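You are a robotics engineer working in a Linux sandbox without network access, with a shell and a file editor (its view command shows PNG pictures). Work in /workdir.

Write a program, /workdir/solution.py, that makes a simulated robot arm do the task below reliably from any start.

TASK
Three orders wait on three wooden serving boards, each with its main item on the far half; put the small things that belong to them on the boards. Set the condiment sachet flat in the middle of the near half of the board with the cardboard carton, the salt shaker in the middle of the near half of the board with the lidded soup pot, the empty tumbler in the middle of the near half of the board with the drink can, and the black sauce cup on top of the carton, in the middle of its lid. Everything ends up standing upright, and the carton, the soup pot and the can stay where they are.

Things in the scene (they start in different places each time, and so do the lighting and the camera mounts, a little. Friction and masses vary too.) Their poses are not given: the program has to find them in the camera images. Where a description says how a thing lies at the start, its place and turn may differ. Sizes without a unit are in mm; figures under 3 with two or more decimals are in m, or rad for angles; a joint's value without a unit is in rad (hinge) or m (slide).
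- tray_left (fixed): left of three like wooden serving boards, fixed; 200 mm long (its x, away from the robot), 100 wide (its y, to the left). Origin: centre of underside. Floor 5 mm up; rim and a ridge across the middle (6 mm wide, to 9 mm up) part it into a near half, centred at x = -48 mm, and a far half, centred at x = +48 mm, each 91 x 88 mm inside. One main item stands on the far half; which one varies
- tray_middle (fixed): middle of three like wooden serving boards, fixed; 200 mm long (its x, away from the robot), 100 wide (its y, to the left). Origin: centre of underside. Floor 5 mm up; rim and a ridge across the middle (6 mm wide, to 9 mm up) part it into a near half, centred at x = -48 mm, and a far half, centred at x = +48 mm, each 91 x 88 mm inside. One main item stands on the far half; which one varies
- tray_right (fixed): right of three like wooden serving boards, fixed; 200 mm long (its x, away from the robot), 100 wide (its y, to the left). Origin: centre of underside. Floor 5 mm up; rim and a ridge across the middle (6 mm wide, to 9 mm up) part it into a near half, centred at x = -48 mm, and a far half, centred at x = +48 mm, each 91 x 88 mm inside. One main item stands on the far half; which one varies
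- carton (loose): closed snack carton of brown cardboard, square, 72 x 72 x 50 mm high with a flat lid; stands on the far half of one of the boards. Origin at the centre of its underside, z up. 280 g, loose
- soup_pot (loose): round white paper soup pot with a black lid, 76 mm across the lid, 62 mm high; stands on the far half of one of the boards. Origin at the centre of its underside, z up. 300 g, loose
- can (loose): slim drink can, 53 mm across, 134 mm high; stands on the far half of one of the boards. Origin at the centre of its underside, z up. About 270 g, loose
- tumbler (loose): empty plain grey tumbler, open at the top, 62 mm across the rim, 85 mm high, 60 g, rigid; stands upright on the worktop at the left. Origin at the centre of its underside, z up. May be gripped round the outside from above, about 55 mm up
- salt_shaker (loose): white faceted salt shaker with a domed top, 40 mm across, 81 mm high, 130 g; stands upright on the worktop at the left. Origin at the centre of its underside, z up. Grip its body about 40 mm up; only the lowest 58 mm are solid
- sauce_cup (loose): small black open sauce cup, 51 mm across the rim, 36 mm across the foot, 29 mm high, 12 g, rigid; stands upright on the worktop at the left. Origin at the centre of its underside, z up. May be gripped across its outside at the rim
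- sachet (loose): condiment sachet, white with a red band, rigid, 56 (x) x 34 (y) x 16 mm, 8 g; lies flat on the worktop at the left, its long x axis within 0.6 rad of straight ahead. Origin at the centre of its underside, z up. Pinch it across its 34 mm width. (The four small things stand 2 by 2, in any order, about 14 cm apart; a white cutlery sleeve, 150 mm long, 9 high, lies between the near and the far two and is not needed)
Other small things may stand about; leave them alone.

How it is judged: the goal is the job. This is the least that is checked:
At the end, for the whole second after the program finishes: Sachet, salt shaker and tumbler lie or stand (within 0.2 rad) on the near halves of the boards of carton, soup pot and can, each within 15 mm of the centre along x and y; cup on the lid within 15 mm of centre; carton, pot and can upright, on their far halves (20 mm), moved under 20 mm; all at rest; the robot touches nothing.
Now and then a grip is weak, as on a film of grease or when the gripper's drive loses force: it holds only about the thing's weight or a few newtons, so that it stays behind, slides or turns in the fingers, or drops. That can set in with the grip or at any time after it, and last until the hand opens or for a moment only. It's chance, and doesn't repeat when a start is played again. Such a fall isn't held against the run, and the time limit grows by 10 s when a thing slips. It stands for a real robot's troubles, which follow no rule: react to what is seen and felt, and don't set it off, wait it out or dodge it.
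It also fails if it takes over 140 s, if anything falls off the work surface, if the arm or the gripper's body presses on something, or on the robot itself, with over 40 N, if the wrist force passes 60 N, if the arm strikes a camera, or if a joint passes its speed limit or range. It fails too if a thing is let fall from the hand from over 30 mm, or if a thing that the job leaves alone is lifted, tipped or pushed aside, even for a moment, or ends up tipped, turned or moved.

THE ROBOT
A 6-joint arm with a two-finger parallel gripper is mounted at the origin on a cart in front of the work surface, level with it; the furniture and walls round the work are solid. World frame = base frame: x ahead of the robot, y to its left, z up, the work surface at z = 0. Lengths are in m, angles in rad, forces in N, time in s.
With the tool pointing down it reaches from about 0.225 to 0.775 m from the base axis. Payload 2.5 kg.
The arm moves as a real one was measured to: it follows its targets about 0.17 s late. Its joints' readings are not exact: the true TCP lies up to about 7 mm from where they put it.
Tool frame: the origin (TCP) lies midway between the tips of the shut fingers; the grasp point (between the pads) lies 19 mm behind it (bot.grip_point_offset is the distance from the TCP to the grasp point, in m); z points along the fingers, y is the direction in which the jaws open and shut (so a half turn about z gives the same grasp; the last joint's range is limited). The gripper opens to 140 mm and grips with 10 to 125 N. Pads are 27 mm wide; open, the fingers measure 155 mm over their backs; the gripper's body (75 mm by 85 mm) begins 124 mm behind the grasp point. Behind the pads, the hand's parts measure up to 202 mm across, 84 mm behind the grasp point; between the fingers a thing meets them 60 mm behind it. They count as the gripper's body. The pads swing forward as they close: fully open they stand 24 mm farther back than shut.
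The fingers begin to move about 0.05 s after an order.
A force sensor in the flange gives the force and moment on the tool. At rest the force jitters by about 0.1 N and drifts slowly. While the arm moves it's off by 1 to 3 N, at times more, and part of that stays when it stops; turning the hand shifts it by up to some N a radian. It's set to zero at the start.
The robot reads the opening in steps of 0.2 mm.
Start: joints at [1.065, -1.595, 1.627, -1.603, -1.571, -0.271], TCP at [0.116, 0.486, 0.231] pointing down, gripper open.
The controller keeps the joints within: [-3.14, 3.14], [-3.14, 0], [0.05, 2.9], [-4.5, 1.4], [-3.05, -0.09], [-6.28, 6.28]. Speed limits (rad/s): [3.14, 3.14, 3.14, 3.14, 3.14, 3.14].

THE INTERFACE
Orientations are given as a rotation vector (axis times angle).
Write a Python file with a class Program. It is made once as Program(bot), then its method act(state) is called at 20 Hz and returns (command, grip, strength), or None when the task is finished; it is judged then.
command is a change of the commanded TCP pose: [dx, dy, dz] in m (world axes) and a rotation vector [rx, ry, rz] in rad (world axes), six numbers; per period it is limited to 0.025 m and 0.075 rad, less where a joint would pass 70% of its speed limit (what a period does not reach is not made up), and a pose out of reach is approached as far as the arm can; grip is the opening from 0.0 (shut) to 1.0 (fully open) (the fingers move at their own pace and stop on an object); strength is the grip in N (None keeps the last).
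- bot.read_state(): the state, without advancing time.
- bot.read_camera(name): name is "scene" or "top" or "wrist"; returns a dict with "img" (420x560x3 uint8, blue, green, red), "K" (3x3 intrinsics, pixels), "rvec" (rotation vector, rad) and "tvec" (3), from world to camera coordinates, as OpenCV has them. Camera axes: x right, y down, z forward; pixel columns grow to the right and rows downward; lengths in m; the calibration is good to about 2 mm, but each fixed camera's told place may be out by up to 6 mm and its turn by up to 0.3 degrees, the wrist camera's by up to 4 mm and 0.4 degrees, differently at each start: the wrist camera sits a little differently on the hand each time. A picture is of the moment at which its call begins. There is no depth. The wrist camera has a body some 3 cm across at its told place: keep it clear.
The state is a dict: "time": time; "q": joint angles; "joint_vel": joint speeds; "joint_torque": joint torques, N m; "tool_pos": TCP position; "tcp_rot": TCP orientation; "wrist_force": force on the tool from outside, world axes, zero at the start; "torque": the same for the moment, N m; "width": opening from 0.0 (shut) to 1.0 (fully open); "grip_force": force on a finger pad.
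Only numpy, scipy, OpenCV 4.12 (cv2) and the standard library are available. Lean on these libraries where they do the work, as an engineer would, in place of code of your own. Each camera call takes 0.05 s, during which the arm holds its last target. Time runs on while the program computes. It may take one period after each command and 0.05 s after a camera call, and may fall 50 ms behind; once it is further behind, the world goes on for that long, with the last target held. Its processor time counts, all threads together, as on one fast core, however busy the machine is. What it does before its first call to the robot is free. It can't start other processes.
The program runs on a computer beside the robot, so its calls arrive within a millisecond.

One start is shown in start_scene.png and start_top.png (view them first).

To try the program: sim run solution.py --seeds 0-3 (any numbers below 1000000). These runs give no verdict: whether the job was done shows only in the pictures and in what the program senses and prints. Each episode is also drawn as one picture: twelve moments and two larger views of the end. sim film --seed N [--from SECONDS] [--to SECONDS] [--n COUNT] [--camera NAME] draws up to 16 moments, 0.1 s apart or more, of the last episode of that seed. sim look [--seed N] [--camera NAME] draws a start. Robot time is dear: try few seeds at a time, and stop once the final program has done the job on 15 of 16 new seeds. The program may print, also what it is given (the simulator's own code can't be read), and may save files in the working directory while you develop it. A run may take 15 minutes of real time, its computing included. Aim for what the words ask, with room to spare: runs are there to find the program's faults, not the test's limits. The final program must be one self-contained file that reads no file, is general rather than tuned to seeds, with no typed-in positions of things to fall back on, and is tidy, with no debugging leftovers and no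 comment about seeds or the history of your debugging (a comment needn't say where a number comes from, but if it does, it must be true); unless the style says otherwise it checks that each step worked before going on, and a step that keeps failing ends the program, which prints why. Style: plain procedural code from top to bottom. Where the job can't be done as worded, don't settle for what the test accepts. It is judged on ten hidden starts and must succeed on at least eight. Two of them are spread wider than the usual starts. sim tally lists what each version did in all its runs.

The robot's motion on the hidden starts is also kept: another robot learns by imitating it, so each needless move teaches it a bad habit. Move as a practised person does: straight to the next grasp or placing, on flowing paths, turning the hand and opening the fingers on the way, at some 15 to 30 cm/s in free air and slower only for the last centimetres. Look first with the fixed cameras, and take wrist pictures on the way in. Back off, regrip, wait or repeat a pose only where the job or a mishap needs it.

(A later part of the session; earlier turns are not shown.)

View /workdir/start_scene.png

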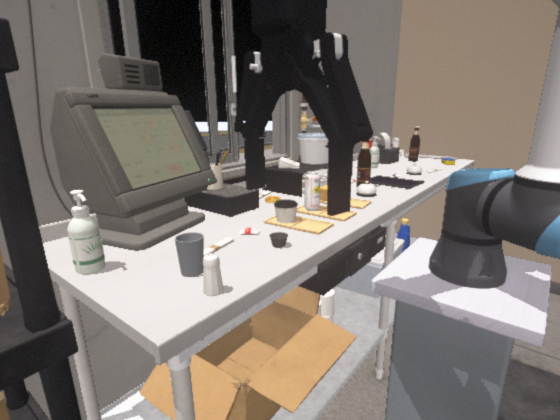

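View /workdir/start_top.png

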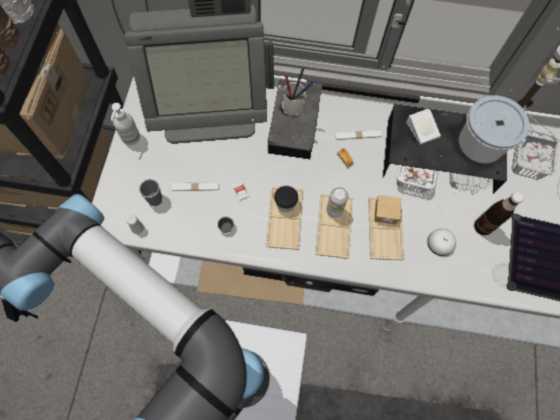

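```bash
cd /workdir && sh dev/build.sh && wc -l solution.py && cat dev/p1_vision.py dev/p2_wrist.py
```

```bash
cd /workdir && cat dev/p3_motion.py
```

```bash
cd /workdir && cat dev/p4_job.py
```

```text
1385 solution.py
"""Puts the sachet, salt shaker, tumbler and sauce cup on their serving boards.

The two fixed cameras give a first place for everything, by fitting the outlines
of the known shapes to the edges in the pictures. The wrist camera refines each
place on the way in. The job itself is the generator `job` at the end of the
file: every `yield` is one control period.
"""
from types import SimpleNamespace as Record

import cv2
import numpy as np
from scipy import ndimage, optimize
from scipy.interpolate import BSpline
from scipy.spatial.transform import Rotation

cv2.setNumThreads(1)

# ---------------------------------------------------------------- things (m)

BOARD = (0.200, 0.100, 0.009)
BOARD_FLOOR = 0.005
BOARD_HALF = 0.048                  # from a board's centre to the middle of a half
CARTON = (0.072, 0.072, 0.050)
SACHET = (0.056, 0.034, 0.016)
SLEEVE = (0.150, 0.024, 0.009)
BAND = 0.020                        # length of the coloured band on the sachet and the sleeve
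BOXES = {"carton": CARTON, "sachet": SACHET, "sleeve": SLEEVE}
PROFILE = {                         # (height, radius) pairs of the round things
    "tumbler": [(0, 0.025), (0.085, 0.0307)],
    "cup": [(0, 0.018), (0.029, 0.0255)],
    "shaker": [(0, 0.020), (0.058, 0.0155), (0.073, 0.016), (0.081, 0.006)],
    "pot": [(0, 0.032), (0.062, 0.038)],
    "can": [(0, 0.0265), (0.134, 0.0265)],
}
TUMBLER_WALL = 0.0025
BELONGS_TO = {"tumbler": "can", "shaker": "pot", "sachet": "carton", "cup": "carton"}
GRIP_HEIGHT = {"tumbler": 0.036, "shaker": 0.021, "sachet": 0.003, "cup": 0.010}    # of the TCP
PINCH_HEIGHT = {"tumbler": 0.075, "shaker": 0.025, "sachet": 0.008, "cup": 0.026}   # where the pads bear
GRIP_WIDTH = {"tumbler": 0.061, "shaker": 0.035, "sachet": 0.033, "cup": 0.048}     # as then read
LYING_GRIP = {"tumbler": 0.048, "shaker": 0.040, "cup": 0.016}                      # from the foot

# ---------------------------------------------------------------- the workplace (m)

WORK_X, WORK_Y = (0.33, 0.75), (-0.52, 0.56)    # the part of the worktop that is searched
REACH = 0.765
TILL_BEARING, TILL_DISTANCE = 0.266, 0.730      # front edge of the till's overhanging screen
TILL_EDGE, TILL_SLOPE = 0.145, 0.55             # its height, and how the screen leans back above it
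BLOCK = (0.695, 0.050, 0.075)                   # front, left side and top of the block beside the till
AISLE = (-0.54, 0.62)                           # room between the tall furniture at either end

# ---------------------------------------------------------------- the robot

UP = np.array([0.0, 0.0, 1.0])
PERIOD = 0.05
MAX_OPENING = 0.140
LEVEL = 0.004 * UP                              # the TCP reads this high when it touches the worktop
SHOULDER, UPPER_ARM, FOREARM = 0.1625, 0.425, 0.3922
WRIST_1, WRIST_2, TOOL = 0.1333, 0.0997, 0.3434
SPEED, CREEP, TURN_RATE = 0.27, 0.011, 0.9      # m/s, m/s, rad/s
ACCEL, BRAKE = 0.9, 0.55                        # m/s^2
MARGIN = 0.022                                  # room kept in free air
GRIP, FIRM_GRIP = 12.0, 20.0                    # N
TOUCH, BUMP = 3.2, 12.0                         # N
SEEN = 0.3                                      # least outline score that counts as a sighting
TOLERANCE = 0.007                               # a thing farther off its place is set again
TRIES = 5                                       # mishaps with one thing that end the program


class Mishap(Exception):
    """Something went wrong that a fresh look and another try may put right."""


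class Failure(Exception):
    """A step that cannot be made to work; ends the program."""


class NoRoom(Failure):
    """The hand cannot get at a thing, at least until its neighbours are gone."""


# ---------------------------------------------------------------- geometry

def unit(v):
    return v / (np.linalg.norm(v, axis=-1, keepdims=True) + 1e-12)


def wrap(angle, period=2 * np.pi):
    return (angle + period / 2) % period - period / 2


def heading(yaw):
    return np.stack([np.cos(yaw), np.sin(yaw), np.zeros_like(yaw)], -1)


def grid(*axes):
    return np.stack(np.meshgrid(*axes, indexing="ij"), -1).reshape(-1, len(axes))


def span(half, step):
    n = round(half / step)
    return np.arange(-n, n + 1) * step


def strokes(corners, step):
    """A polyline cut into short segments, shape (n, 2, 3)."""
    corners = np.asarray(corners, float)
    points = [np.linspace(a, b, max(1, round(np.linalg.norm(b - a) / step)), endpoint=False)
              for a, b in zip(corners[:-1], corners[1:])]
    points = np.vstack(points + [corners[-1:]])
    return np.stack([points[:-1], points[1:]], 1)


def rectangle(length, width, z, step):
    corners = [(1, 1), (-1, 1), (-1, -1), (1, -1), (1, 1)]
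    return strokes([(a * length / 2, b * width / 2, z) for a, b in corners], step)


def ring(z, radius, start, stop, step):
    angles = np.linspace(start, stop, max(4, round(radius * (stop - start) / step)) + 1)
    return strokes(heading(angles) * radius + z * UP, 1.0)


def rim_of(name):
    return PROFILE[name][2 if name == "shaker" else -1]


def round_outline(name, step):
    """Edges of a standing round thing for a viewer on its -x side."""
    side = [p for p in PROFILE[name] if p[0] <= rim_of(name)[0]]
    edges = [ring(*rim_of(name), 0, 2 * np.pi, step), ring(*side[0], np.pi / 2, 3 * np.pi / 2, step),
             strokes([(0, -r, z) for z, r in side], step), strokes([(0, r, z) for z, r in side], step)]
    if name == "tumbler":
        edges.append(ring(side[-1][0], side[-1][1] - TUMBLER_WALL, 0, 2 * np.pi, 2 * step))
    return np.vstack(edges)


def posed(points, place, yaw):
    """Model points put at each of the places, turned about the vertical."""
    place, yaw = np.atleast_2d(place), np.atleast_1d(yaw)
    c, s = (f(yaw).astype(np.float32)[:, None] for f in (np.cos, np.sin))
    x, y, z = np.reshape(points, (-1, 3)).T.astype(np.float32)
    px, py, pz = place.T.astype(np.float32)[:, :, None]
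    world = np.stack(np.broadcast_arrays(c * x - s * y + px, s * x + c * y + py, z + pz), -1)
    return world.reshape((-1,) + np.shape(points))


def new_thing(name, place, yaw=0.0, lying=False):
    """`place` is under the thing's middle. If it is `lying`, `yaw` points from its foot to its top."""
    return Record(name=name, place=np.array(place, float), yaw=yaw, lying=lying,
                  sighted=False, lost=False, done=False, postponed=False, mishaps=0)


def height_of(name):
    return PROFILE[name][-1][0] if name in PROFILE else BOXES[name][2]


def radius_of(name):
    return max(r for _, r in PROFILE[name])


def toppling(name):
    """The turn and the shift that lay a round thing on its side, with its top towards +x."""
    (_, foot), (z, r) = PROFILE[name][:2]
    turn = Rotation.from_euler("y", np.pi / 2 - np.arctan2(r - foot, z))
    return turn, np.array([-height_of(name) / 2, 0, foot])


def toppled(name, points):
    turn, shift = toppling(name)
    return points @ turn.as_matrix().T + shift


def lying_outline(name, step, eye):
    """Edges of a round thing on its side, for a viewer at `eye` (relative to its place and yaw)."""
    profile = PROFILE[name]
    turn, shift = toppling(name)
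    eye = turn.inv().apply(eye - shift)
    edges = [strokes([(0, side * r, z) for z, r in profile], step) for side in (-1, 1)]
    for (z, r), faces_viewer in ((profile[0], eye[2] < -0.03), (profile[-1], eye[2] > profile[-1][0] + 0.03)):
        edges.append(ring(z, r, np.pi / 2, (2.5 if faces_viewer else 1.5) * np.pi, step))
    return toppled(name, posed(np.vstack(edges), np.zeros(3), np.arctan2(-eye[1], -eye[0]))[0])


def shape_points(thing):
    """Points on the outside of a thing, in the world."""
    if thing.name in PROFILE:
        points = np.vstack([ring(z, r, 0, 2 * np.pi, 0.012)[:, 0] for z, r in PROFILE[thing.name]])
        if thing.lying:
            points = toppled(thing.name, points)
    else:
        size = BOXES[thing.name]
        points = np.vstack([rectangle(*size[:2], z, 0.02)[:, 0] for z in (0, size[2])])
    return posed(points, thing.place, thing.yaw)[0]


def half(board, side):
    """Middle of the floor of a board's near (-1) or far (+1) half."""
    return board.place + side * BOARD_HALF * heading(board.yaw) + BOARD_FLOOR * UP


def within(places, item, size, extra=0.0):
    """Which of the places lie over a rectangular item, grown by `extra`."""
    offset = places - item.place
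    return ((np.abs(offset @ heading(item.yaw)) < size[0] / 2 + extra)
            & (np.abs(offset @ heading(item.yaw + np.pi / 2)) < size[1] / 2 + extra))


def resting(world, xy):
    """The places at which things at these x, y would rest: worktop, board or carton."""
    places = at_height(xy, 0.0)
    for board in world.boards.values():
        places[within(places, board, BOARD), 2] = BOARD_FLOOR
    places[within(places, world.things["carton"], CARTON), 2] = BOARD_FLOOR + CARTON[2]
    return places


# ---------------------------------------------------------------- pictures

def make_view(shot):
    rot = cv2.Rodrigues(np.asarray(shot["rvec"], float))[0]
    return Record(img=shot["img"], K=np.asarray(shot["K"], float), rot=rot,
                  eye=-rot.T @ np.ravel(shot["tvec"]),
                  free=np.ones(shot["img"].shape[:2], np.float32))


def project(view, points):
    points = np.asarray(points, np.float32)
    matrix = view.K @ np.c_[view.rot, -view.rot @ view.eye]
    return cv2.perspectiveTransform(points.reshape(-1, 1, 3), matrix).reshape(points.shape[:-1] + (2,))


def unproject(view, pixels, z):
    pixels = np.asarray(pixels, float)
    rays = np.concatenate([pixels, np.ones_like(pixels[..., :1])], -1) @ np.linalg.inv(view.K).T @ view.rot
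    return view.eye + rays * (z - view.eye[2]) / rays[..., 2:]


def sample(image, pixels):
    """Values of an image at an (n, m, 2) array of pixels; zero outside it."""
    pixels = np.ascontiguousarray(pixels, np.float32)
    return np.concatenate([cv2.remap(image, pixels[i:i + 30000], None, cv2.INTER_LINEAR)
                           for i in range(0, len(pixels), 30000)])


def cover(view, points, margin):
    """Marks the picture of a convex body as not to be used for other things."""
    hull = cv2.convexHull(project(view, points).reshape(-1, 2)).round().astype(np.int32)
    cv2.fillConvexPoly(view.free, hull, 0)
    cv2.polylines(view.free, [hull], True, 0, 2 * margin + 1)


def channel(view, kind):
    """Log brightness, or a log colour ratio, which shadows hardly change."""
    weights = {"light": (1 / 3, 1 / 3, 1 / 3), "warm": (-1, 0.5, 0.5), "red": (0, -1, 1)}[kind]
    logs = cv2.LUT(view.img, np.log(np.arange(256, dtype=np.float32) + 20))
    return cv2.transform(logs, np.float32([weights]))


def edge_field(view, kind, floor, blur=0.8):
    """Gradient scaled so that any edge well above `floor` has a crest near one."""
    image = cv2.GaussianBlur(channel(view, kind), (0, 0), blur)
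    gx, gy = cv2.Scharr(image, -1, 1, 0, scale=1 / 32), cv2.Scharr(image, -1, 0, 1, scale=1 / 32)
    scale = view.free / (cv2.dilate(cv2.magnitude(gx, gy), np.ones((3, 3))) + floor)
    return cv2.merge([gx * scale, gy * scale])


def edge_score(view, field, segments, sign=0, weight=1.0):
    """How well each of n outlines (n, m, 2, 3) lies on edges, from about 0 to 1.

    With sign=1 the outline runs anticlockwise and its inside must have the higher value.
    """
    ends = project(view, segments)
    along = ends[:, :, 1] - ends[:, :, 0]
    g = sample(field, (ends[:, :, 0] + ends[:, :, 1]) / 2)
    across = g[..., 0] * along[..., 1] - g[..., 1] * along[..., 0]
    skew = np.abs(g[..., 0] * along[..., 0] + g[..., 1] * along[..., 1])
    fit = (across if sign else np.abs(across)) - 0.7 * skew
    return (weight * fit).sum(1) / (weight * np.hypot(along[..., 0], along[..., 1])).sum(1)


def climb(score, start, reach, step, rounds=3):
    """Best parameters and score on a grid round `start`, then on ever finer ones."""
    best, step = np.asarray(start, float), np.asarray(step, float)
    offsets = grid(*map(span, reach, step))
    free = np.asarray(reach) > 0
    for _ in range(rounds):
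        scores = score(best + offsets)
        best = best + offsets[scores.argmax()]
        step = step / 2.5
        offsets = grid(*map(span, 2 * step * free, step))
    return best, scores.max()


def at_height(xy, z):
    return np.c_[xy[:, :2], np.full(len(xy), z)]


def facing(view, places):
    return np.arctan2(places[:, 1] - view.eye[1], places[:, 0] - view.eye[0])


def round_score(view, field, name, places, step):
    """Edge score of a standing round thing, leaving out the edges that its own top hides."""
    outline, (top, radius) = round_outline(name, step), rim_of(name)
    x, y, z = outline.mean(1).T.astype(np.float32)
    eye = (view.eye - places).astype(np.float32)
    share = (top - z) / (eye[:, 2:] - z)
    crossing = np.hypot(x - share * (np.hypot(eye[:, :1], eye[:, 1:2]) + x), y * (1 - share))
    visible = (z > top - 1e-4) | (crossing > radius + 0.0005)
    return edge_score(view, field, posed(outline, places, facing(view, places)), weight=visible)


def work_mask(view):
    mask = np.zeros(view.free.shape, np.uint8)
    corners = project(view, grid(WORK_X, WORK_Y, [0]))
    return cv2.fillConvexPoly(mask, cv2.convexHull(corners).astype(np.int32), 1) > 0


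# ---------------------------------------------------------------- first look, fixed cameras

def find_boards(top):
    """The three boards, by the main item that stands on each."""
    warm, light = channel(top, "warm"), channel(top, "light")
    area = work_mask(top)
    warm -= np.median(warm[area])
    field = edge_field(top, "warm", 0.02)
    outline = rectangle(*BOARD[:2], 0.006, 0.012)
    wood = (area & (cv2.GaussianBlur(warm, (0, 0), 1) > 0.5 * np.percentile(warm[area], 94))).astype(np.uint8)
    boards = []
    for _ in range(4):
        seed = unproject(top, cv2.minMaxLoc(cv2.distanceTransform(wood, cv2.DIST_L2, 5))[3], BOARD_FLOOR)
        (x, y, yaw), score = climb(
            lambda p: edge_score(top, field, posed(outline, at_height(p, 0), p[:, 2]), 1),
            (*seed[:2], 0), (0.064, 0.028, 0.48), (0.004, 0.004, 0.06))
        corners = project(top, posed(rectangle(*BOARD, 1)[:, 0], (x, y, 0), yaw)[0])
        cv2.fillConvexPoly(wood, corners.round().astype(np.int32), 0)
        boards.append(Record(place=np.array([x, y, 0]), yaw=yaw, score=score, sighted=False))
    boards = sorted(boards, key=lambda b: -b.score)[:3]
    if len(boards) < 3 or boards[2].score < 0.25:
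        raise Failure("the three boards are not to be seen")

    def lid(image, board, height):
        patch = grid(span(0.012, 0.004), span(0.012, 0.004), [height])
        return np.median(sample(image, project(top, posed(patch, half(board, 1), 0))))

    boards.sort(key=lambda b: lid(light, b, height_of("pot")))
    can, carton = sorted(boards[1:], key=lambda b: lid(warm, b, CARTON[2]))
    return {"pot": boards[0], "can": can, "carton": carton}
< truncated lines 350-414 >
...t / 2, radius + 0.3 * height + 0.01,
                                                            0, 2 * np.pi, 0.02)[:, 0])
            score -= 0.5 * np.clip(around / 0.8, 0, 1).mean(1)
    return score, seen(view.free, core).mean(1)


def find_round(top, scene, name, boards, taken):
    """A standing round thing, where the two fixed cameras agree best."""
    places, allowed, shape = free_spots(boards, 0.003)
    for place, radius in taken:
        allowed &= np.linalg.norm(places - place, axis=1) > radius + PROFILE[name][0][1]
    above, side, top_share, side_share = np.zeros((4, len(places)))
    above[allowed], top_share[allowed] = likeness(top, name, places[allowed], True)
    side[allowed], side_share[allowed] = likeness(scene, name, places[allowed], False)
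    # The cameras' calibrations differ, so the side view may agree a little way off.
    # Where one camera's view is blocked, the other counts for more.
    agreement = ndimage.maximum_filter(side.reshape(shape), 9).ravel()
    total = above * (1.5 - 0.5 * side_share) + agreement * (1.5 - 0.5 * top_share)
    place = places[np.where(allowed, total, -np.inf).argmax()]
    nearby = np.abs(places - place).max(1) < 0.0125
    cover(top, shape_points(new_thing(name, place)), 1)
    cover(scene, shape_points(new_thing(name, places[nearby][side[nearby].argmax()])), 1)
    return new_thing(name, place)


def first_look(top, scene):
    """Everything on the worktop, the easiest to see first; each then masks its place for the rest."""
    boards = find_boards(top)
    things = {name: new_thing(name, half(board, 1), board.yaw) for name, board in boards.items()}
    taken = []
    for name in ("tumbler", "cup", "sachet", "sleeve", "shaker"):
        if name in PROFILE:
            thing = things[name] = find_round(top, scene, name, boards, taken)
            taken.append((thing.place, radius_of(name)))
        elif thing := find_flat(top, name, boards, taken):
            things[name] = thing
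            length, width, _ = BOXES[name]
            taken += [(thing.place + d * heading(thing.yaw), width / 2) for d in span(length / 2 - 0.01, 0.015)]
            cover(top, shape_points(thing), 0)
    if "sachet" not in things:
        raise Failure("the sachet is not to be seen")
    for item in [*things.values(), *boards.values()]:
        item.first_place = item.place
    return Record(boards=boards, things=things)


# ---------------------------------------------------------------- the robot's shape

def tcp_of(state):
    return np.asarray(state["tool_pos"]) - LEVEL


def frame_of(state):
    return Rotation.from_rotvec(np.array(state["tcp_rot"]))


def opening_of(state):
    return state["width"] * MAX_OPENING


def pointing_down(yaw, lean=0.0):
    """Tool pointing down with its x axis, the camera's side, along `yaw`; the hand leans that way by `lean`."""
    return Rotation.from_rotvec(np.multiply.outer(yaw, UP)) * Rotation.from_euler("xy", [np.pi, lean])


def yaw_of(frame):
    x_axis = frame.apply((1, 0, 0))
    return np.arctan2(x_axis[1], x_axis[0])


def tip_setback(opening):
    """How far the fingertips stand behind the TCP: they swing on 100 mm links."""
    return 0.1 - np.sqrt(0.01 - (opening / 2 - 0.005) ** 2)


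def hand_points(opening):
    """Points on the outside of the hand and its camera, in the tool frame."""
    y, z = opening / 2, -tip_setback(opening)
    edge = [(0.0135, y, z), (0.0135, y + 0.0075, z), (0.004, y + 0.0075, z), (0.0135, y + 0.0075, z - 0.028),
            (0.0135, y + 0.010, z - 0.050), (0.019, y + 0.028, z - 0.064), (0.019, y + 0.031, z - 0.084),
            (0.019, max(y + 0.020, 0.062), z - 0.115), (0.019, 0.068, -0.150), (0.038, 0.043, -0.143),
            (0.038, 0.014, -0.143), (0.040, 0.020, -0.185)]
    points = [np.array(edge) * (a, b, 1) for a in (-1, 1) for b in (-1, 1)]
    return np.vstack(points + [grid([0.088], [-0.012, 0.022], [-0.205, -0.24])])


def cover_hand(view, state):
    y, z = opening_of(state) / 2, -tip_setback(opening_of(state))
    pad = grid([-0.0135, 0.0135], [y, y + 0.0075], [z, z - 0.065])
    knuckle = grid([-0.019, 0.019], [y + 0.007, y + 0.031], [z - 0.060, z - 0.090])
    links = np.vstack([knuckle, grid([-0.019, 0.019], [0.014, 0.068], [-0.15])])
    for part in (pad, links):
        for side in (-1, 1):
            cover(view, frame_of(state).apply(part * (1, side, 1)) + tcp_of(state), 2)


def cover_arm(view, state):
    q = state["q"]
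    out, across, pitch = heading(q[0]), heading(q[0] + np.pi / 2), np.cumsum(q[1:3])
    elbow = SHOULDER * UP + UPPER_ARM * (np.cos(pitch[0]) * out - np.sin(pitch[0]) * UP)
    wrist = elbow + FOREARM * (np.cos(pitch[1]) * out - np.sin(pitch[1]) * UP)
    tool = [tcp_of(state) - d * frame_of(state).apply(UP) for d in (TOOL, 0.15)]
    joints = [elbow, wrist, wrist + WRIST_1 * across, *tool]
    ball = 0.047 * unit(grid(*[(-1, 0, 1)] * 3))
    for a, b in zip(joints[:-1], joints[1:]):
        cover(view, np.vstack([a + ball, b + ball]), 1)


def posture(tcps, frames):
    """For n tool poses: how far (rad) the arm is from an awkward bend, and points along its wrist."""
    tool = frames[:, :, 2]
    centre = tcps - TOOL * tool
    radius = np.hypot(centre[:, 0], centre[:, 1])
    base = np.arctan2(centre[:, 1], centre[:, 0]) - np.arcsin(np.minimum(WRIST_1 / radius, 1))
    out, across = heading(base), heading(base + np.pi / 2)
    link = unit(np.cross(tool, across))
    wrist = centre - WRIST_2 * link - WRIST_1 * across
    u, v = np.sum(wrist * out, 1), wrist[:, 2] - SHOULDER
    elbow = np.arccos(np.clip((u * u + v * v - UPPER_ARM ** 2 - FOREARM ** 2) / (2 * UPPER_ARM * FOREARM), -1, 1))
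    forearm = np.arctan2(UPPER_ARM * np.sin(elbow), FOREARM + UPPER_ARM * np.cos(elbow)) - np.arctan2(v, u)
    bend = wrap(np.arctan2(-np.sum(link * out, 1), -link[:, 2]) - forearm + np.pi / 2)
    ease = np.min([elbow - 0.3, 2.75 - elbow, 1.0 - bend, bend + 1.7,
                   0.9 - np.abs(np.sum(tool * across, 1)), 5 * (radius - 0.23)], 0)
    return ease, np.stack([wrist, centre - WRIST_2 * link, centre, centre + 0.08 * tool], 1)


# ---------------------------------------------------------------- wrist camera

def calibrate_wrist(bot):
    """How far the wrist camera sits from its told place, from where it sees the open pads."""
    state = bot.read_state()
    view = make_view(bot.read_camera("wrist"))
    frame = frame_of(state).as_matrix()
    view.rot, view.eye = view.rot @ frame, frame.T @ (view.eye - state["tool_pos"])
    x, y, z = 0.0125, MAX_OPENING / 2, -tip_setback(MAX_OPENING)
    pad = np.array([(-x, y, z - 0.035), (-x, y, z), (x, y, z), (x, y + 0.007, z), (x, y + 0.007, z - 0.03)])
    outline = np.vstack([strokes(pad * (1, side, 1), 0.002) for side in (-1, 1)])
    field = edge_field(view, "light", 0.05, 1.0)
    best, score = climb(lambda p: edge_score(view, field, posed(outline, p[:, :3], p[:, 3])),
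                        np.zeros(4), (0.0075, 0.0075, 0.006, 0.001), (0.0015, 0.0015, 0.002, 0.006), 4)
    return -best[:3] if score > 0.5 else np.zeros(3)


def wrist_view(robot):
    """A wrist picture with the fingers masked, and the hand's pose when it was taken."""
    state = robot.bot.read_state()
    view = make_view(robot.bot.read_camera("wrist"))
    view.tcp, view.frame = tcp_of(state), frame_of(state)
    view.eye = view.eye - LEVEL + view.frame.apply(robot.mount)
    cover_hand(view, state)
    return view


def crop(view, points, reach):
    """The part of a view that holds some points when they are moved by up to `reach`."""
    pixels = project(view, np.reshape(points, (-1, 1, 3)) + grid(*[(-reach, reach)] * 3)).reshape(-1, 2)
    size = view.free.shape[::-1]
    x0, y0 = np.clip(pixels.min(0) - 6, 0, size).astype(int)
    x1, y1 = np.clip(pixels.max(0) + 6, 0, size).astype(int)
    K = view.K - [[0, 0, x0], [0, 0, y0], [0, 0, 0]]
    return Record(img=view.img[y0:y1, x0:x1], free=view.free[y0:y1, x0:x1], K=K, rot=view.rot, eye=view.eye)


def shown(view, points):
    """The share of the points that is in the picture and not masked."""
    return sample(view.free, project(view, points).reshape(1, -1, 2)).mean()


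def matcher(view, thing, step=0.005, blur=1.0):
    """A function that scores places and yaws of a small thing, near its supposed pose, in a wrist picture."""
    name = thing.name
    light = edge_field(view, "light", 0.015, blur)
    if name == "sachet":
        red = edge_field(view, "red", 0.05, blur)
        outline, band = rectangle(*SACHET[:2], 0.008, step), rectangle(BAND, SACHET[1], 0.008, step)
        band[..., 2] += 0.008 * np.sqrt(np.clip(1 - (2 * band[..., 1] / SACHET[1]) ** 2, 0, 1))
        return lambda places, yaws: (0.8 * edge_score(view, red, posed(band, places, yaws), 1)
                                     + 0.4 * edge_score(view, light, posed(outline, places, yaws)))
    if thing.lying:
        outline = lying_outline(name, step, Rotation.from_rotvec(-thing.yaw * UP).apply(view.eye - thing.place))
        return lambda places, yaws: edge_score(view, light, posed(outline, places, yaws))
    if name != "shaker":
        return lambda places, yaws: round_score(view, light, name, places, step)

    # The shaker hardly stands out from the worktop, but the ring of holes in its top does.
    holes = cv2.morphologyEx(channel(view, "light"), cv2.MORPH_BLACKHAT, np.ones((7, 7))) * view.free
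    holes = cv2.GaussianBlur(cv2.dilate(np.clip(holes / 0.4, 0, 1), np.ones((5, 5))), (0, 0), blur)

    def dotted(places, radius):
        circle = ring(0.079, radius, 0, 2 * np.pi, radius / 2)[:, 0]
        return sample(holes, project(view, posed(circle, places, 0))).mean(1)

    return lambda places, yaws: (0.7 * round_score(view, light, name, places, step)
                                 + 0.5 * (dotted(places, 0.0065) - dotted(places, 0.0125)))


def sight_thing(view, thing, reach):
    """Place, yaw and score of a small thing in a wrist picture, within `reach` of its supposed place."""
    points, z = shape_points(thing), thing.place[2]
    if shown(view, points) < 0.5:
        return thing.place, thing.yaw, 0.0
    score = matcher(crop(view, points, reach), thing)
    turn = 0.2 if thing.name == "sachet" or thing.lying else 0
    best, value = climb(lambda p: score(at_height(p, z), p[:, 2]), (*thing.place[:2], thing.yaw),
                        (reach, reach, turn), (0.002, 0.002, 0.1))
    return np.array([*best[:2], z]), best[2], value


def sight_load(view, held):
    """How far a held thing has slid down in the fingers; 0 if that cannot be made out."""
    if held.name == "sachet":       # the pads hide its sides, and it is out of them within a centimetre
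        return 0.0
    slides = np.arange(-0.004, 0.045, 0.001)
    score = matcher(crop(view, shape_points(held), 0.02), held)
    scores = score(held.place - slides[:, None] * UP, held.yaw)
    return slides[scores.argmax()] if scores.max() > SEEN / 2 else 0.0


def masked(view, things):
    """A copy of a view with some things masked."""
    view = Record(**{**vars(view), "free": view.free.copy()})
    for thing in things:
        if not thing.lost:
            cover(view, shape_points(thing), 2)
    return view


def sight_board(view, board):
    """Place, yaw and score of a board in a wrist picture."""
    outline = rectangle(*BOARD[:2], 0.006, 0.008)
    edges = posed(outline, board.place, board.yaw)[0]
    # An edge that faces the camera is bounded by the board's foot, the others by its rim.
    outward = np.cross(edges[:, 1] - edges[:, 0], UP)
    outline[np.sum(outward * (view.eye - edges[:, 0]), 1) > 0, :, 2] = 0
    share = shown(view, edges)
    if share < 0.25:
        return board.place, board.yaw, 0.0
    view = crop(view, edges, 0.024)
    field = edge_field(view, "warm", 0.02, 1.2)

    def score(p, segments=outline):
        return edge_score(view, field, posed(segments, at_height(p, 0), p[:, 2]), 1)

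    best, value = climb(score, (*board.place[:2], board.yaw), (0.024, 0.024, 0.02), (0.002, 0.002, 0.02))
    place, along = np.array([*best[:2], 0]), heading(best[2])
    ends = outline[np.abs(outline[:, :, 0].mean(1)) > BOARD[0] / 2 - 0.001]
    if score(best[None], ends)[0] < 0.09:       # only its sides are seen: that says nothing lengthwise
        place -= ((place - board.place) @ along) * along
    return place, best[2], value / share


def sight_carton(view, carton):
    """Place, yaw and score of the carton in a wrist picture, from the edges of its lid."""
    lid = rectangle(*CARTON, 0.005)
    share = shown(view, posed(lid, carton.place, carton.yaw))
    if share < 0.75:
        return carton.place, carton.yaw, 0.0
    view = crop(view, shape_points(carton), 0.015)
    red, light = edge_field(view, "red", 0.01, 1.2), edge_field(view, "light", 0.02, 1.2)

    def score(p):
        outline = posed(lid, at_height(p, carton.place[2]), p[:, 2])
        return (edge_score(view, red, outline, 1) + edge_score(view, light, outline)) / (2 * share)

    best, value = climb(score, (*carton.place[:2], carton.yaw), (0.012, 0.012, 0.18), (0.002, 0.002, 0.06), 2)
    return np.array([*best[:2], carton.place[2]]), best[2], value


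def sight_anywhere(view, world, name):
    """The best match for a lost thing, standing or lying, anywhere in a wrist picture, and its score."""
    view = masked(view, [t for t in world.things.values() if t.name not in (name, "carton")])
    xy = view.tcp[:2] + grid(0.04 + span(0.2, 0.004), span(0.22, 0.004))
    spots = resting(world, xy[(xy[:, 0] > WORK_X[0] - 0.01) & (furniture_gap(at_height(xy, 0)) > -0.02)])
    shade = channel(view, "light")
    shade = np.percentile(shade[view.free > 0], 70) - shade
    warm = channel(view, "warm")
    warm -= np.percentile(warm[view.free > 0], 25)
    # Only the sachet has any colour, and the tumbler and the cup are dark.
    if name == "sachet":
        likely = channel(view, "red") > 0.4
    else:
        likely = (warm < 0.15) & (shade > {"shaker": -1, "tumbler": 0.25, "cup": 0.75}[name])
    likely = cv2.blur(likely * view.free, (11, 11))
    spots = spots[sample(likely, project(view, spots + 0.015 * UP)[:, None])[:, 0] > 0.3]
    best, best_score = None, 0.0
    for lying in ((False,) if name == "sachet" else (False, True)) if len(spots) else ():
        score = matcher(view, new_thing(name, view.eye * (1, 1, 0), 0.0, lying), 0.009, 2.2)
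        yaws = np.arange(24) * np.pi / 12 if lying or name == "sachet" else [0.0]
        scores = np.array([score(spots, yaw) for yaw in yaws])
        for _ in range(8):
            i, j = np.unravel_index(scores.argmax(), scores.shape)
            guess = new_thing(name, spots[j], yaws[i], lying)
            guess.place, guess.yaw, value = sight_thing(view, guess, 0.004)
            if value > best_score:
                best, best_score = guess, value
            alike = np.abs(wrap(np.subtract(yaws, yaws[i]))) < 0.6
            scores[np.ix_(alike, np.linalg.norm(spots - spots[j], axis=1) < 0.012)] = -1
    return best, best_score
```

```text


# ---------------------------------------------------------------- planning

def obstacles(world, but=None):
    """Everything except `but` as upright cylinders: rows of x, y, radius, top."""
    rows = []
    for thing in world.things.values():
        if thing is but:
            continue
        if thing.name in PROFILE:
            radius = radius_of(thing.name)
            centres = grid([-0.02, 0, 0.02] if thing.lying else [0], [0], [0])
        else:
            length, width, _ = BOXES[thing.name]
            r = min(width / 2, 0.018)
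            centres = grid(np.linspace(r - length / 2, length / 2 - r, round(length / 0.015)),
                           np.unique([r - width / 2, width / 2 - r]), [0])
            radius = 1.3 * r
        top = shape_points(thing)[:, 2].max()
        rows += [(x, y, radius, top) for x, y, _ in posed(centres, thing.place, thing.yaw)[0]]
    return np.array(rows, np.float32)


def furniture_gap(points):
    """Distance from points to the fixed furniture along the back and at the ends of the worktop."""
    x, y, z = np.moveaxis(points, -1, 0)
    till = TILL_DISTANCE + TILL_SLOPE * np.clip(z - TILL_EDGE, 0, None) - points @ heading(TILL_BEARING)
    block = np.maximum.reduce([BLOCK[0] - x, y - BLOCK[1], z - BLOCK[2]])
    ends = np.maximum(np.minimum(y - AISLE[0], AISLE[1] - y), WORK_X[0] - x)
    return np.minimum.reduce([till, block, ends])


def clearance(points, cylinders):
    """Least distance from each of n point sets (n, m, 3) to the cylinders and the furniture."""
    points = points.astype(np.float32)
    x, y, z = (points[..., i, None] for i in range(3))
    aside = np.sqrt((x - cylinders[:, 0]) ** 2 + (y - cylinders[:, 1]) ** 2) - cylinders[:, 2]
    return np.minimum(np.maximum(aside, z - cylinders[:, 3]).min(2), furniture_gap(points)).min(1)


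def room_at(tcps, frames, body, cylinders, floor=-1.0):
    """Room round `body` (tool frame) and the wrist at n poses; negative if it collides or is out of reach."""
    frames = frames.as_matrix().reshape(-1, 3, 3)
    tcps = np.broadcast_to(tcps, (len(frames), 3))
    points = body @ frames.transpose(0, 2, 1) + tcps[:, None]
    ease, wrist = posture(tcps, frames)
    return np.minimum.reduce([clearance(points, cylinders), points[..., 2].min(1) - floor,
                              clearance(wrist, cylinders) - 0.06, wrist[..., 2].min(1) - 0.09, 0.2 * ease])


def shortfall(room, wanted):
    return np.clip(wanted - room, 0, None)


def grasp_offset(name, frames):
    """From a standing thing's place to the TCP that grips it with the hand turned so."""
    offset = PINCH_HEIGHT[name] * UP + frames.apply((PINCH_HEIGHT[name] - GRIP_HEIGHT[name]) * UP)
    pad_corner = offset[..., 2] - 0.0135 * np.abs(frames.apply((1, 0, 0))[..., 2])
    return offset + shortfall(pad_corner, 0.002)[..., None] * UP


def choose_grasp(world, thing, wishes):
    """A grasp from above with room for the hand: upright and near the wished yaws if that can be."""
    if thing.name == "sachet":
        width, slides = SACHET[1], np.array([0, -0.007, 0.007])
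        yaws = np.full(3, wrap(thing.yaw - wishes[0], np.pi) + wishes[0])
    else:
        width, yaws = 2 * radius_of(thing.name), wishes[0] + span(1.6, 0.1)
        slides = np.zeros(len(yaws))
    cylinders, options = obstacles(world, thing), []
    for lean, spare in grid([0, -0.14, -0.28, 0.2], [0.020, 0.012]):
        frames = pointing_down(yaws, lean)
        offsets = grasp_offset(thing.name, frames) + slides[:, None] * heading(yaws)
        room = room_at(thing.place + offsets, frames, hand_points(width + spare), cylinders)
        cost = (np.mean([(yaws - wish) ** 2 for wish in wishes], 0) + 1.5 * abs(lean) + 30 * np.abs(slides)
                - 70 * spare + 40 * shortfall(room, 0.02) + 150 * shortfall(room, 0.01))
        i = cost.argmin()
        options.append(Record(cost=cost[i], room=room[i], offset=offsets[i], frame=frames[i], opening=width + spare))
    best = min(options, key=lambda option: option.cost)
    if best.room < -0.006:
        raise NoRoom(f"there is no room for the hand round the {thing.name}")
    return best


def choose_righting(robot, world, thing):
    """How to grip a lying thing with the hand leaning one way and stand it up leaning the other."""
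    name = thing.name
    topple, shift = toppling(name)
    along = Rotation.from_rotvec(thing.yaw * UP)
    foot, upright = thing.place + along.apply(shift), along * topple.inv() * along.inv()
    grip = foot + (along * topple).apply(LYING_GRIP[name] * UP)
    opening, cylinders = 2 * radius_of(name) + 0.018, obstacles(world, thing)
    hand = hand_points(opening)

    # Its own place is best; failing that, a free bit of worktop from which it is fetched as usual.
    goal = destination(world, name)[0]
    spots = grid(np.arange(0.39, 0.62, 0.055), np.arange(-0.1, 0.45, 0.055), [0])
    free = clearance(spots[:, None], cylinders) > 0.07
    for board in world.boards.values():
        free &= ~within(spots, board, BOARD, 0.045)
    spots = np.vstack([goal, spots[free]])
    detour = np.linalg.norm(spots - thing.place, axis=1) + np.linalg.norm(spots - goal, axis=1)
    detour[1:] += 0.4
    which, spins = grid(np.arange(len(spots)), span(1.5, 0.5)).T
    which, turns = which.astype(int), Rotation.from_rotvec(spins[:, None] * UP) * upright

    options = []
    for lean, side in grid(np.radians([15, 30, 45, 60]), [0, np.pi]):
        frame = along * Rotation.from_euler("y", lean) * pointing_down(side)
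        tcp = grip + frame.apply((0.008 + tip_setback(opening)) * UP)
        tcp[2] += shortfall(tcp[2] + frame.apply(hand)[:, 2].min(), thing.place[2] + 0.004)
        ends, end_frames = spots[which] + turns.apply(tcp - foot), turns * frame
        room = np.minimum(room_at(tcp, frame, hand, cylinders),
                          room_at(ends, end_frames, hand, cylinders, spots[which, 2] - 0.006))
        twist = np.maximum((frame * robot.frame.inv()).magnitude(), (end_frames * robot.frame.inv()).magnitude())
        cost = (detour[which] + 0.1 * np.abs(spins) + 0.1 * twist + 0.4 * abs(lean - np.pi / 4)
                + 60 * shortfall(room, 0.015) + 10 * shortfall(2.4, twist))
        i = cost.argmin()
        options.append(Record(cost=cost[i], room=room[i], tcp=tcp, frame=frame, opening=opening,
                              end=ends[i], end_frame=end_frames[i], spot=spots[which[i]], home=which[i] == 0))
    best = min(options, key=lambda option: option.cost)
    if best.room < -0.004:
        raise NoRoom(f"the {name} lies where the hand cannot get at it")
    return best


def route(start, goal, rise, fall, height, bulge, corner):
    """Straight up by `rise`, an arch at `height` bowed sideways by `bulge`, straight down by `fall`."""
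    a, b = start + rise * UP, goal + fall * UP
    a_top = np.array([*a[:2], max(height, a[2] + 0.03)]) if rise else a
    b_top = np.array([*b[:2], height])
    side = bulge * unit(np.cross(UP, b - a))
    middle = np.array([a_top + f * (b_top - a_top) + side for f in (corner, 1 - corner)])
    middle[:, 2] = np.maximum(middle[:, 2], height)
    arch = BSpline([0, 0, 0, 0, 1, 2, 3, 3, 3, 3], [a, a_top, *middle, b_top, b], 3)(np.linspace(0, 3, 200))
    points = np.vstack([start, arch, goal])
    along = np.r_[0, np.cumsum(np.linalg.norm(np.diff(points, axis=0), axis=1) + 1e-9)]
    s = np.linspace(0, along[-1], max(8, round(along[-1] / 0.002)))
    return s, np.stack([np.interp(s, along, p) for p in points.T], 1)


def plan(robot, goal, frame, rise, fall, body, cylinders, creep=0.0):
    """The cheapest arch to a pose on which `body` (tool frame) stays clear; the hand turns within the arch."""
    start, turn = robot.target, (frame * robot.frame.inv()).as_rotvec()
    distance = np.linalg.norm((goal - start)[:2])
    lowest = goal[2] + fall + (0.03 if fall else 0)
    options = grid(lowest + np.arange(0, 0.18, 0.025), [0, -0.05, 0.05, -0.1, 0.1, -0.16], [0.3, 0.12])
    cost = (2 * options[:, 0] + np.hypot(distance, 2 * options[:, 1]) + 0.1 * np.abs(options[:, 1])
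            - 0.15 * options[:, 2])
    best = None
    for height, bulge, corner in options[np.argsort(cost)]:
        s, path = route(start, goal, rise, fall, height, bulge, corner)
        arch = s[-1] - rise - fall
        share = np.clip((s - rise) / max(0.85 * arch, 1e-3), 0, 1)
        turns = (share * share * (3 - 2 * share))[:, None] * turn
        along = np.linspace(0, arch, 3 + int(arch / 0.016))
        some = np.searchsorted(s, rise + along).clip(0, len(s) - 1)
        room = room_at(path[some], Rotation.from_rotvec(turns[some]) * robot.frame, body, cylinders)
        # Near its ends a path need not be roomier than the ends themselves.
        wanted = np.minimum(MARGIN, np.minimum(room[0] + 0.1 * along, room[-1] + 0.1 * (arch - along)))
        overhang = min(WORK_X[0] + 0.02, start[0], goal[0]) - path[:, 0].min()
        lack = max((wanted - room).max(), overhang)
        if best is None or lack < best[0]:
            best = lack, s, path, turns
        if lack < 0.002:
            break
    if best[0] > MARGIN:
        raise Failure("there is no free way for the hand")
    return timed(robot, *best[1:], creep)


def straight(robot, goal, creep=0.0):
    s = np.linspace(0, max(np.linalg.norm(goal - robot.target), 1e-4), 40)
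    return timed(robot, s, np.linspace(robot.target, goal, 40), np.zeros((40, 3)), creep)


def timed(robot, s, path, turns, creep):
    """A move along a path within the limits on speed, turn rate and acceleration."""
    ds = s[1]
    bend = np.linalg.norm(np.gradient(np.gradient(path, ds, axis=0), ds, axis=0), axis=1)
    twist = np.linalg.norm(np.gradient(turns, ds, axis=0), axis=1)
    speed = np.minimum(SPEED, np.minimum(np.sqrt(ACCEL / (bend + 1e-6)), TURN_RATE / (twist + 1e-6)))
    # One swell of speed: no spurt before the first bend or after the last.
    middle = len(s) // 2
    swell = np.r_[np.minimum.accumulate(speed[:middle][::-1])[::-1], np.minimum.accumulate(speed[middle:])]
    speed = np.minimum(speed, np.maximum(swell, 0.16))
    speed[s > s[-1] - creep] = CREEP
    speed[[0, -1]] = 0
    squared = np.minimum.accumulate(speed ** 2 - 2 * ACCEL * s) + 2 * ACCEL * s
    squared = np.minimum.accumulate((squared + 2 * BRAKE * s)[::-1])[::-1] - 2 * BRAKE * s
    speed = np.sqrt(np.clip(squared, 0, None))
    times = np.r_[0, np.cumsum(2 * ds / (speed[1:] + speed[:-1]))]
    return Record(times=times, s=s, length=s[-1], path=path, turns=turns, frame=robot.frame,
                  clock=0.0, stamp=None, correction=np.zeros(6), shift=np.zeros(6))


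# ---------------------------------------------------------------- moving

def limited(vector, limit):
    return vector * min(1.0, limit / (np.linalg.norm(vector) + 1e-12))


def command(robot, target, frame):
    """One control period, towards a pose. Leaves the sudden part of the wrist force in robot.jolt."""
    step = limited(target - robot.target, 0.023)
    turn = limited((frame * robot.frame.inv()).as_rotvec(), 0.072)
    robot.target, robot.frame = robot.target + step, Rotation.from_rotvec(turn) * robot.frame
    yield np.r_[step, turn], robot.opening / MAX_OPENING, robot.strength
    robot.jolt = robot.state["wrist_force"] - robot.force
    robot.force = robot.force + 0.15 * robot.jolt


def pause(robot, periods):
    for _ in range(periods):
        yield from command(robot, robot.target, robot.frame)


def stay(robot, back=0.0):
    """Takes back the lead that the target has over the arm, which lags behind it."""
    here = tcp_of(robot.state) + back
    for _ in range(3):
        yield from command(robot, here, robot.frame)
        if np.allclose(here, robot.target):
            return


def touching(robot, expected):
    """Checks what the hand feels in this period; True if it has touched down as expected."""
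    if expected and robot.jolt[2] > TOUCH:
        return True
    if np.linalg.norm(robot.jolt) > BUMP:
        yield from stay(robot, 0.004 * unit(robot.jolt))
        raise Mishap("the hand bumped into something")
    load = robot.load
    if load and opening_of(robot.state) < 0.6 * load.width:
        raise Mishap(f"the {load.thing.name} slipped out of the fingers")
    if load and tcp_of(robot.state)[2] < load.tcp[2] + 0.012 and not load.lifted:
        if robot.state["grip_force"] < 0.55 * robot.strength or opening_of(robot.state) < load.width - 0.0015:
            raise Mishap(f"the grip on the {load.thing.name} gives way")
    return False


def follow(robot, move):
    """One period of a move, with its target eased over to the latest correction."""
    gap = 0.4 * (move.correction - move.shift)
    move.shift += np.r_[limited(gap[:3], 0.005), limited(gap[3:], 0.03)]
    point, turn = ([np.interp(move.clock, move.times, v) for v in a.T] for a in (move.path, move.turns))
    frame = Rotation.from_rotvec(move.shift[3:]) * Rotation.from_rotvec(turn) * move.frame
    yield from command(robot, point + move.shift[:3], frame)


def advance(robot, move, distance, touch=False):
    """Follows a move up to a distance along it, without stopping there; True if it ended on a touch."""
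    until = np.interp(distance, move.s, move.times)
    while move.clock < until:
        now = robot.bot.read_state()["time"]
        move.clock += PERIOD if move.stamp is None else np.clip(now - move.stamp, PERIOD, 1.5 * PERIOD)
        move.stamp = now
        # A picture will cost a period: half of that is made up before it, half after.
        if until <= move.clock < move.times[-1]:
            move.clock += PERIOD / 2
        yield from follow(robot, move)
        if (yield from touching(robot, touch)):
            return True
    return False


def finish(robot, move, touch=False):
    """Runs a move to its end and lets the arm catch up; True if it ended on a touch."""
    while np.linalg.norm((move.correction - move.shift)[:2]) > 0.008:   # get over the spot before going down
        yield from follow(robot, move)
    if (yield from advance(robot, move, move.length, touch)):
        return True
    goal, frame = move.path[-1] + move.correction[:3], robot.frame
    for period in range(30):
        if np.linalg.norm(tcp_of(robot.state) - goal) < 0.0012:
            return False
        if period % 10 == 9:        # the controller has cut a step short: go on from where the arm is
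            robot.target, robot.frame = tcp_of(robot.state), frame_of(robot.state)
        yield from command(robot, robot.target + limited(goal - robot.target, 0.004), frame)
        if (yield from touching(robot, touch)):
            return True
    raise Mishap("the arm did not get to its target")


def wait_for_fingers(robot):
    yield from pause(robot, 2)
    for _ in range(30):
        before = opening_of(robot.state)
        yield from pause(robot, 1)
        if abs(opening_of(robot.state) - before) < 0.0005:
            return
```

```text


# ---------------------------------------------------------------- keeping track

def destination(world, name):
    """Where the middle of a small thing's underside belongs, and the yaw there."""
    if name == "cup":
        carton = world.things["carton"]
        return carton.place + CARTON[2] * UP, carton.yaw
    board = world.boards[BELONGS_TO[name]]
    return half(board, -1), board.yaw


def note(world, item, place, yaw):
    """Takes a wrist sighting. The top camera errs much alike everywhere, so the
    correction also goes to all that only the top camera has placed."""
    item.place, item.yaw, item.sighted = place, yaw, True
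    # The first place of the shaker, white on white, is too unsure to correct others by.
    if item.first_place is not None and item is not world.things["shaker"]:
        for other in [*world.things.values(), *world.boards.values()]:
            if not other.sighted and other.first_place is not None:
                other.place = other.first_place + limited(place - item.first_place, 0.022)


def update_thing(view, world, thing, reach):
    """Refines a small thing's pose; True if it was seen. A first sighting is sought widely and must be clear."""
    if not thing.sighted:
        reach = 0.046 if thing.name == "shaker" else 0.028
    place, yaw, score = sight_thing(view, thing, reach)
    if score < (SEEN if thing.sighted else 1.3 * SEEN):
        return False
    note(world, thing, place, yaw)
    return True


def update_destination(view, world, name):
    """Refines the board, and the carton, that a small thing goes to."""
    board, main = world.boards[BELONGS_TO[name]], world.things[BELONGS_TO[name]]
    if main.name == "carton" and board.sighted and not world.things["cup"].done:
        place, yaw, score = sight_carton(view, main)
        if score > SEEN:
            main.place, main.yaw, main.sighted = place, yaw, True
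    near = [t for t in world.things.values() if np.linalg.norm(t.place - board.place) < 0.2]
    place, yaw, score = sight_board(masked(view, near), board)
    if score > 1.5 * SEEN:
        note(world, board, place, yaw)
        if not main.sighted:
            main.place, main.yaw, main.first_place = half(board, 1), yaw, None


def in_place(world, thing):
    return np.linalg.norm(thing.place - destination(world, thing.name)[0]) < TOLERANCE


def check_placed(view, world, thing):
    """Looks at a thing that has been set down; False if it needs more work."""
    thing.lost = not update_thing(view, world, thing, 0.012)
    thing.done = not thing.lost and in_place(world, thing)
    return thing.done


def held_pose(load, tcp, frame):
    """The held thing as it would stand with the hand at a pose, if it has not slid."""
    turn = frame * load.frame.inv()
    return new_thing(load.thing.name, tcp + turn.apply(load.thing.place - load.tcp),
                     load.thing.yaw + turn.as_rotvec()[2])


# ---------------------------------------------------------------- steps

def stations(move, fall, distances):
    """Of the points at some distances before a move's last descent, those still ahead; at least the last."""
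    done = np.interp(move.clock, move.times, move.s)
    points = [move.length - fall - d for d in distances]
    return [p for p in points[:-1] if p > done + 0.02] + points[-1:]


def set_off(robot, world, goal, frame, fall, opening, creep=0.0):
    """Starts an empty-handed move: lifts clear, checks what was just set down, sets the fingers."""
    body = np.vstack([hand_points(opening), hand_points(robot.opening)])
    move = plan(robot, goal, frame, robot.rise, fall, body, obstacles(world), creep)
    yield from lift_clear(robot, world, move)
    robot.opening = opening
    return move


def lift_clear(robot, world, move):
    if robot.rise:
        yield from advance(robot, move, robot.rise + 0.02)
    thing, robot.released, robot.rise = robot.released, None, 0.0
    if thing and thing.done:
        view = wrist_view(robot)
        update_destination(view, world, thing.name)
        if not check_placed(view, world, thing):
            raise Mishap(f"the {thing.name} does not stand in its place")


def close_on(robot, thing, strength):
    robot.opening, robot.strength, robot.released, robot.rise = 0.0, strength, None, 0.0
    thing.first_place = None
    yield from wait_for_fingers(robot)
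    robot.force = np.array(robot.state["wrist_force"])
    robot.load = Record(thing=thing, width=opening_of(robot.state), tcp=tcp_of(robot.state),
                        frame=frame_of(robot.state), lifted=False)
    if robot.load.width < 0.6 * GRIP_WIDTH[thing.name]:
        raise Mishap(f"the fingers closed beside the {thing.name}")
    if robot.state["grip_force"] < 0.55 * strength:
        raise Mishap(f"the grip on the {thing.name} is weak")


def load_points(load):
    return load.frame.inv().apply(shape_points(load.thing) - load.tcp)


def release(robot):
    thing, robot.load = robot.load.thing, None
    robot.opening = max(opening_of(robot.state), GRIP_WIDTH[thing.name]) + 0.018
    robot.strength, robot.released = GRIP, thing
    robot.rise = max(shape_points(thing)[:, 2].max() - tcp_of(robot.state)[2], 0) + 0.008
    yield from stay(robot)
    yield from wait_for_fingers(robot)
    robot.force = np.array(robot.state["wrist_force"])


def pick(robot, world, thing):
    """Grips a standing thing from above."""
    name = thing.name
    creep = 0.002 if name == "sachet" else 0.0
    between_fingers = (robot.released is thing and robot.frame.apply(UP)[2] < -0.94
                       and update_thing(wrist_view(robot), world, thing, 0.012))
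    offset = grasp_offset(name, robot.frame)
    if between_fingers and np.linalg.norm((thing.place + offset - robot.target)[:2]) < 0.006:
        move = straight(robot, thing.place + offset, creep)
    else:
        place, yaw = thing.place, thing.yaw
        grasp = choose_grasp(world, thing, (np.arctan2(place[1], place[0]), destination(world, name)[1]))
        offset = grasp.offset
        fall = height_of(name) - offset[2] + 0.015
        move = yield from set_off(robot, world, place + offset, grasp.frame, fall, grasp.opening, creep)
        seen = False
        for station in stations(move, fall, (0.14, 0.06, 0)):
            yield from advance(robot, move, station)
            seen = update_thing(wrist_view(robot), world, thing, 0.008 if seen else 0.016) or seen
            move.correction = np.r_[thing.place - place, (thing.yaw - yaw) * UP]
        if not seen:
            thing.lost = True
            raise Mishap(f"the {name} is not where it was expected")
    if (yield from finish(robot, move, touch=True)):
        yield from stay(robot, 0.002 * UP)
        if robot.target[2] > thing.place[2] + offset[2] + 0.009:
            thing.lost = True
            raise Mishap(f"the fingers came down on something by the {name}")
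    yield from close_on(robot, thing, GRIP)
    if abs(robot.load.width - GRIP_WIDTH[name]) > 0.004:
        raise Mishap(f"the {name} sits wrongly in the fingers")
    if name != "sachet":
        update_thing(wrist_view(robot), world, thing, 0.002)


def put(robot, world, thing):
    """Carries the held thing to its place and sets it down by touch."""
    load, name = robot.load, thing.name
    spot, spot_yaw = destination(world, name)
    turn = spot_yaw - yaw_of(load.frame)
    if name != "sachet":
        turn -= np.clip(turn, -0.15, 0.15)
    frame = Rotation.from_rotvec(turn * UP) * load.frame
    tcp = spot - held_pose(load, np.zeros(3), frame).place - 0.006 * UP
    fall = 0.022
    move = plan(robot, tcp, frame, 0.025, fall, np.vstack([hand_points(load.width), load_points(load)]),
                obstacles(world, thing), creep=0.0105)

    yield from advance(robot, move, 0.034)
    view = wrist_view(robot)
    if sight_load(view, held_pose(load, view.tcp, view.frame)) > max(0.006, 0.5 * (view.tcp - load.tcp)[2]):
        raise Mishap(f"the {name} stays behind")
    load.lifted = True

    for station in stations(move, fall, (0.45, 0.3, 0.15, 0.06, 0)):
        yield from advance(robot, move, station)
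        view = wrist_view(robot)
        held = held_pose(load, view.tcp, view.frame)
        slide = sight_load(view, held)
        cover(view, np.vstack([shape_points(held), shape_points(held) - slide * UP]), 4)
        if np.linalg.norm(view.tcp - spot) < 0.25:
            update_destination(view, world, name)
        move.correction[:3] = destination(world, name)[0] - spot + max(slide - 0.001, 0) * UP
    yield from touch_down(robot, move, 0.006)
    thing.place, thing.yaw = destination(world, name)
    thing.done = True
    yield from release(robot)


def touch_down(robot, move, expected):
    """Ends a move with the held thing on its support, which it should meet `expected` before the end."""
    touched = yield from finish(robot, move, touch=True)
    bottom = move.path[-1] + move.correction[:3] * (1, 1, 0)
    rest = (tcp_of(robot.state) - bottom)[2]
    # After an early touch, or none because the thing was thought to hang lower, feel the rest of the way.
    if rest > (expected + move.correction[2] + 0.006 if touched else 0.002):
        yield from stay(robot)
        yield from pause(robot, 2)
        robot.force = np.array(robot.state["wrist_force"])
        yield from finish(robot, straight(robot, bottom, rest), touch=True)


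def stand_up(robot, world, thing):
    """Stands a toppled thing on its foot again."""
    way = choose_righting(robot, world, thing)
    move = yield from set_off(robot, world, way.tcp, way.frame, 2 * radius_of(thing.name) + 0.01,
                              way.opening, creep=0.008)
    if (yield from finish(robot, move, touch=True)):
        yield from stay(robot, 0.002 * UP)
    yield from close_on(robot, thing, FIRM_GRIP)
    body = np.vstack([hand_points(robot.load.width), load_points(robot.load)])
    move = plan(robot, way.end - 0.012 * UP, way.end_frame, 0.05, 0.045, body, obstacles(world, thing), 0.024)
    yield from advance(robot, move, 0.05)
    robot.load.lifted = True
    yield from touch_down(robot, move, 0.02)
    # If it has been stood in its own place, a look from above must show that it is really there.
    thing.place, thing.lying, thing.lost = way.spot, False, way.home
    yield from release(robot)


def look_from(robot, world, xy):
    """Takes the open hand high above a point of the worktop."""
    post = np.array([*limited(np.array([np.clip(xy[0] - 0.03, 0.36, 0.58), xy[1]]), 0.64), 0.17])
    move = yield from set_off(robot, world, post, pointing_down(0.0), 0.0, robot.opening)
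    yield from advance(robot, move, move.length - 0.01)
    robot.opening = MAX_OPENING
    yield from finish(robot, move)
    yield from wait_for_fingers(robot)


def spot_at_rest(robot, world, name):
    """A lost thing as the wrist camera sees it once it has stopped rolling, and that picture."""
    found = None
    for _ in range(12):
        view, before = wrist_view(robot), found
        found, score = sight_anywhere(view, world, name)
        if score < 1.4 * SEEN and before is None:
            break
        if score < 1.4 * SEEN:
            found = None
        elif before and np.linalg.norm(found.place - before.place) < 0.002:
            return found, view
        yield from pause(robot, 3)
    return None, view


def search(robot, world, thing):
    """Finds a lost thing with the wrist camera: first where it was lost, then ever farther off."""
    posts = grid([0.43, 0.57], np.arange(-0.3, 0.45, 0.18))
    posts = posts[np.argsort(np.linalg.norm(posts - thing.place[:2], axis=1))]
    for xy in [thing.place[:2], *posts[:7]]:
        yield from look_from(robot, world, xy)
        found, view = yield from spot_at_rest(robot, world, thing.name)
        if found and found.lying:
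            # Its foot is easily taken for its top: compare both ways round, in two views.
            aside = 0.05 * heading(found.yaw) * np.sign((found.place - view.eye) @ heading(found.yaw))
            yield from look_from(robot, world, found.place + aside)
            views = view, wrist_view(robot)
            ways = [new_thing(thing.name, found.place, found.yaw + turn, True) for turn in (0, np.pi)]
            fits = [[sight_thing(v, way, 0.008) for v in views] for way in ways]
            found.place, found.yaw, score = max(fits, key=lambda fit: fit[0][2] + fit[1][2])[1]
            found = found if score > 1.2 * SEEN else None
        if found:
            thing.place, thing.yaw, thing.lying = found.place, found.yaw, found.lying
            thing.lost, thing.sighted, thing.first_place = False, True, None
            view = wrist_view(robot)
            update_destination(view, world, thing.name)
            thing.done = not thing.lying and in_place(world, thing)
            check_neighbours(masked(view, [thing]), world)
            return
    raise Failure(f"the {thing.name} cannot be found")


def check_neighbours(view, world):
    """A fall may have knocked the other small things."""
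    for thing in world.things.values():
        if thing.name in BELONGS_TO and not thing.lost and shown(view, shape_points(thing)) > 0.95:
            if thing.done:
                check_placed(view, world, thing)
            else:
                update_thing(view, world, thing, 0.02)


def free_hand(robot, world):
    """After a mishap: stops, and ends with an empty hand without letting anything fall."""
    load = robot.load
    if load and not load.lifted and opening_of(robot.state) > 0.6 * load.width:
        yield from stay(robot)
    if load:
        slipped_at = tcp_of(robot.state)
    yield from pause(robot, 3)
    robot.force, robot.rise = np.array(robot.state["wrist_force"]), 0.03
    if not load:
        return
    thing = load.thing
    if opening_of(robot.state) < 0.5 * GRIP_WIDTH[thing.name]:
        robot.load, thing.lost = None, True
        if load.lifted:
            thing.place = resting(world, slipped_at[None])[0]
        return
    # It is still held: put it back where it came from.
    depth = 0.002 * UP
    if load.lifted:
        body = np.vstack([hand_points(load.width), load_points(load)])
        move = plan(robot, load.tcp - depth, load.frame, 0.02, 0.03, body, obstacles(world, thing), 0.02)
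    else:
        move = straight(robot, load.tcp, 0.5 * (robot.target - load.tcp)[2])
    load.lifted, load.width = True, 0.0
    yield from finish(robot, move, touch=True)
    yield from release(robot)
    thing.lost = thing.lying


def withdraw(robot, world):
    move = straight(robot, robot.target + (robot.rise + 0.045) * UP)
    yield from lift_clear(robot, world, move)
    yield from finish(robot, move)


# ---------------------------------------------------------------- the job

def job(robot):
    bot = robot.bot
    top, scene = make_view(bot.read_camera("top")), make_view(bot.read_camera("scene"))
    cover_arm(top, robot.state)
    cover_hand(scene, robot.state)
    robot.mount = calibrate_wrist(bot)
    world = first_look(top, scene)

    # The tall things go first, to make room for the hand, and of them the one with the farther board.
    tall = sorted(["tumbler", "shaker"], key=lambda name: world.boards[BELONGS_TO[name]].place[1])
    order = [world.things[name] for name in tall + ["sachet", "cup"]]
    while True:
        thing = next((t for t in order if not t.done), None)
        try:
            if thing is None:
                yield from withdraw(robot, world)
                return
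            if thing.lost:
                yield from search(robot, world, thing)
            elif thing.lying:
                yield from stand_up(robot, world, thing)
            else:
                yield from pick(robot, world, thing)
                yield from put(robot, world, thing)
        except NoRoom:
            if thing.postponed or sum(not t.done for t in order) == 1:
                raise
            thing.postponed = True
            order = [t for t in order if t is not thing] + [thing]
        except Mishap as reason:
            print(f"Mishap: {reason}.")
            yield from free_hand(robot, world)
            thing = next((t for t in order if not t.done), order[-1])
            thing.mishaps += 1
            if thing.mishaps == TRIES:
                raise Failure(f"{TRIES} tries with the {thing.name} went wrong") from None


def run(robot):
    try:
        yield from job(robot)
        print("Done: all four things were seen standing in their places.")
    except (Failure, Mishap) as reason:
        print(f"Stopped: {reason}.")


class Program:
    def __init__(self, bot):
        state = bot.read_state()
        self.robot = Record(bot=bot, state=state, target=tcp_of(state), frame=frame_of(state),
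                            opening=MAX_OPENING, strength=GRIP, force=np.zeros(3), jolt=np.zeros(3),
                            mount=np.zeros(3), load=None, released=None, rise=0.0)
        self.steps = run(self.robot)

    def act(self, state):
        self.robot.state = state
        return next(self.steps, None)
```

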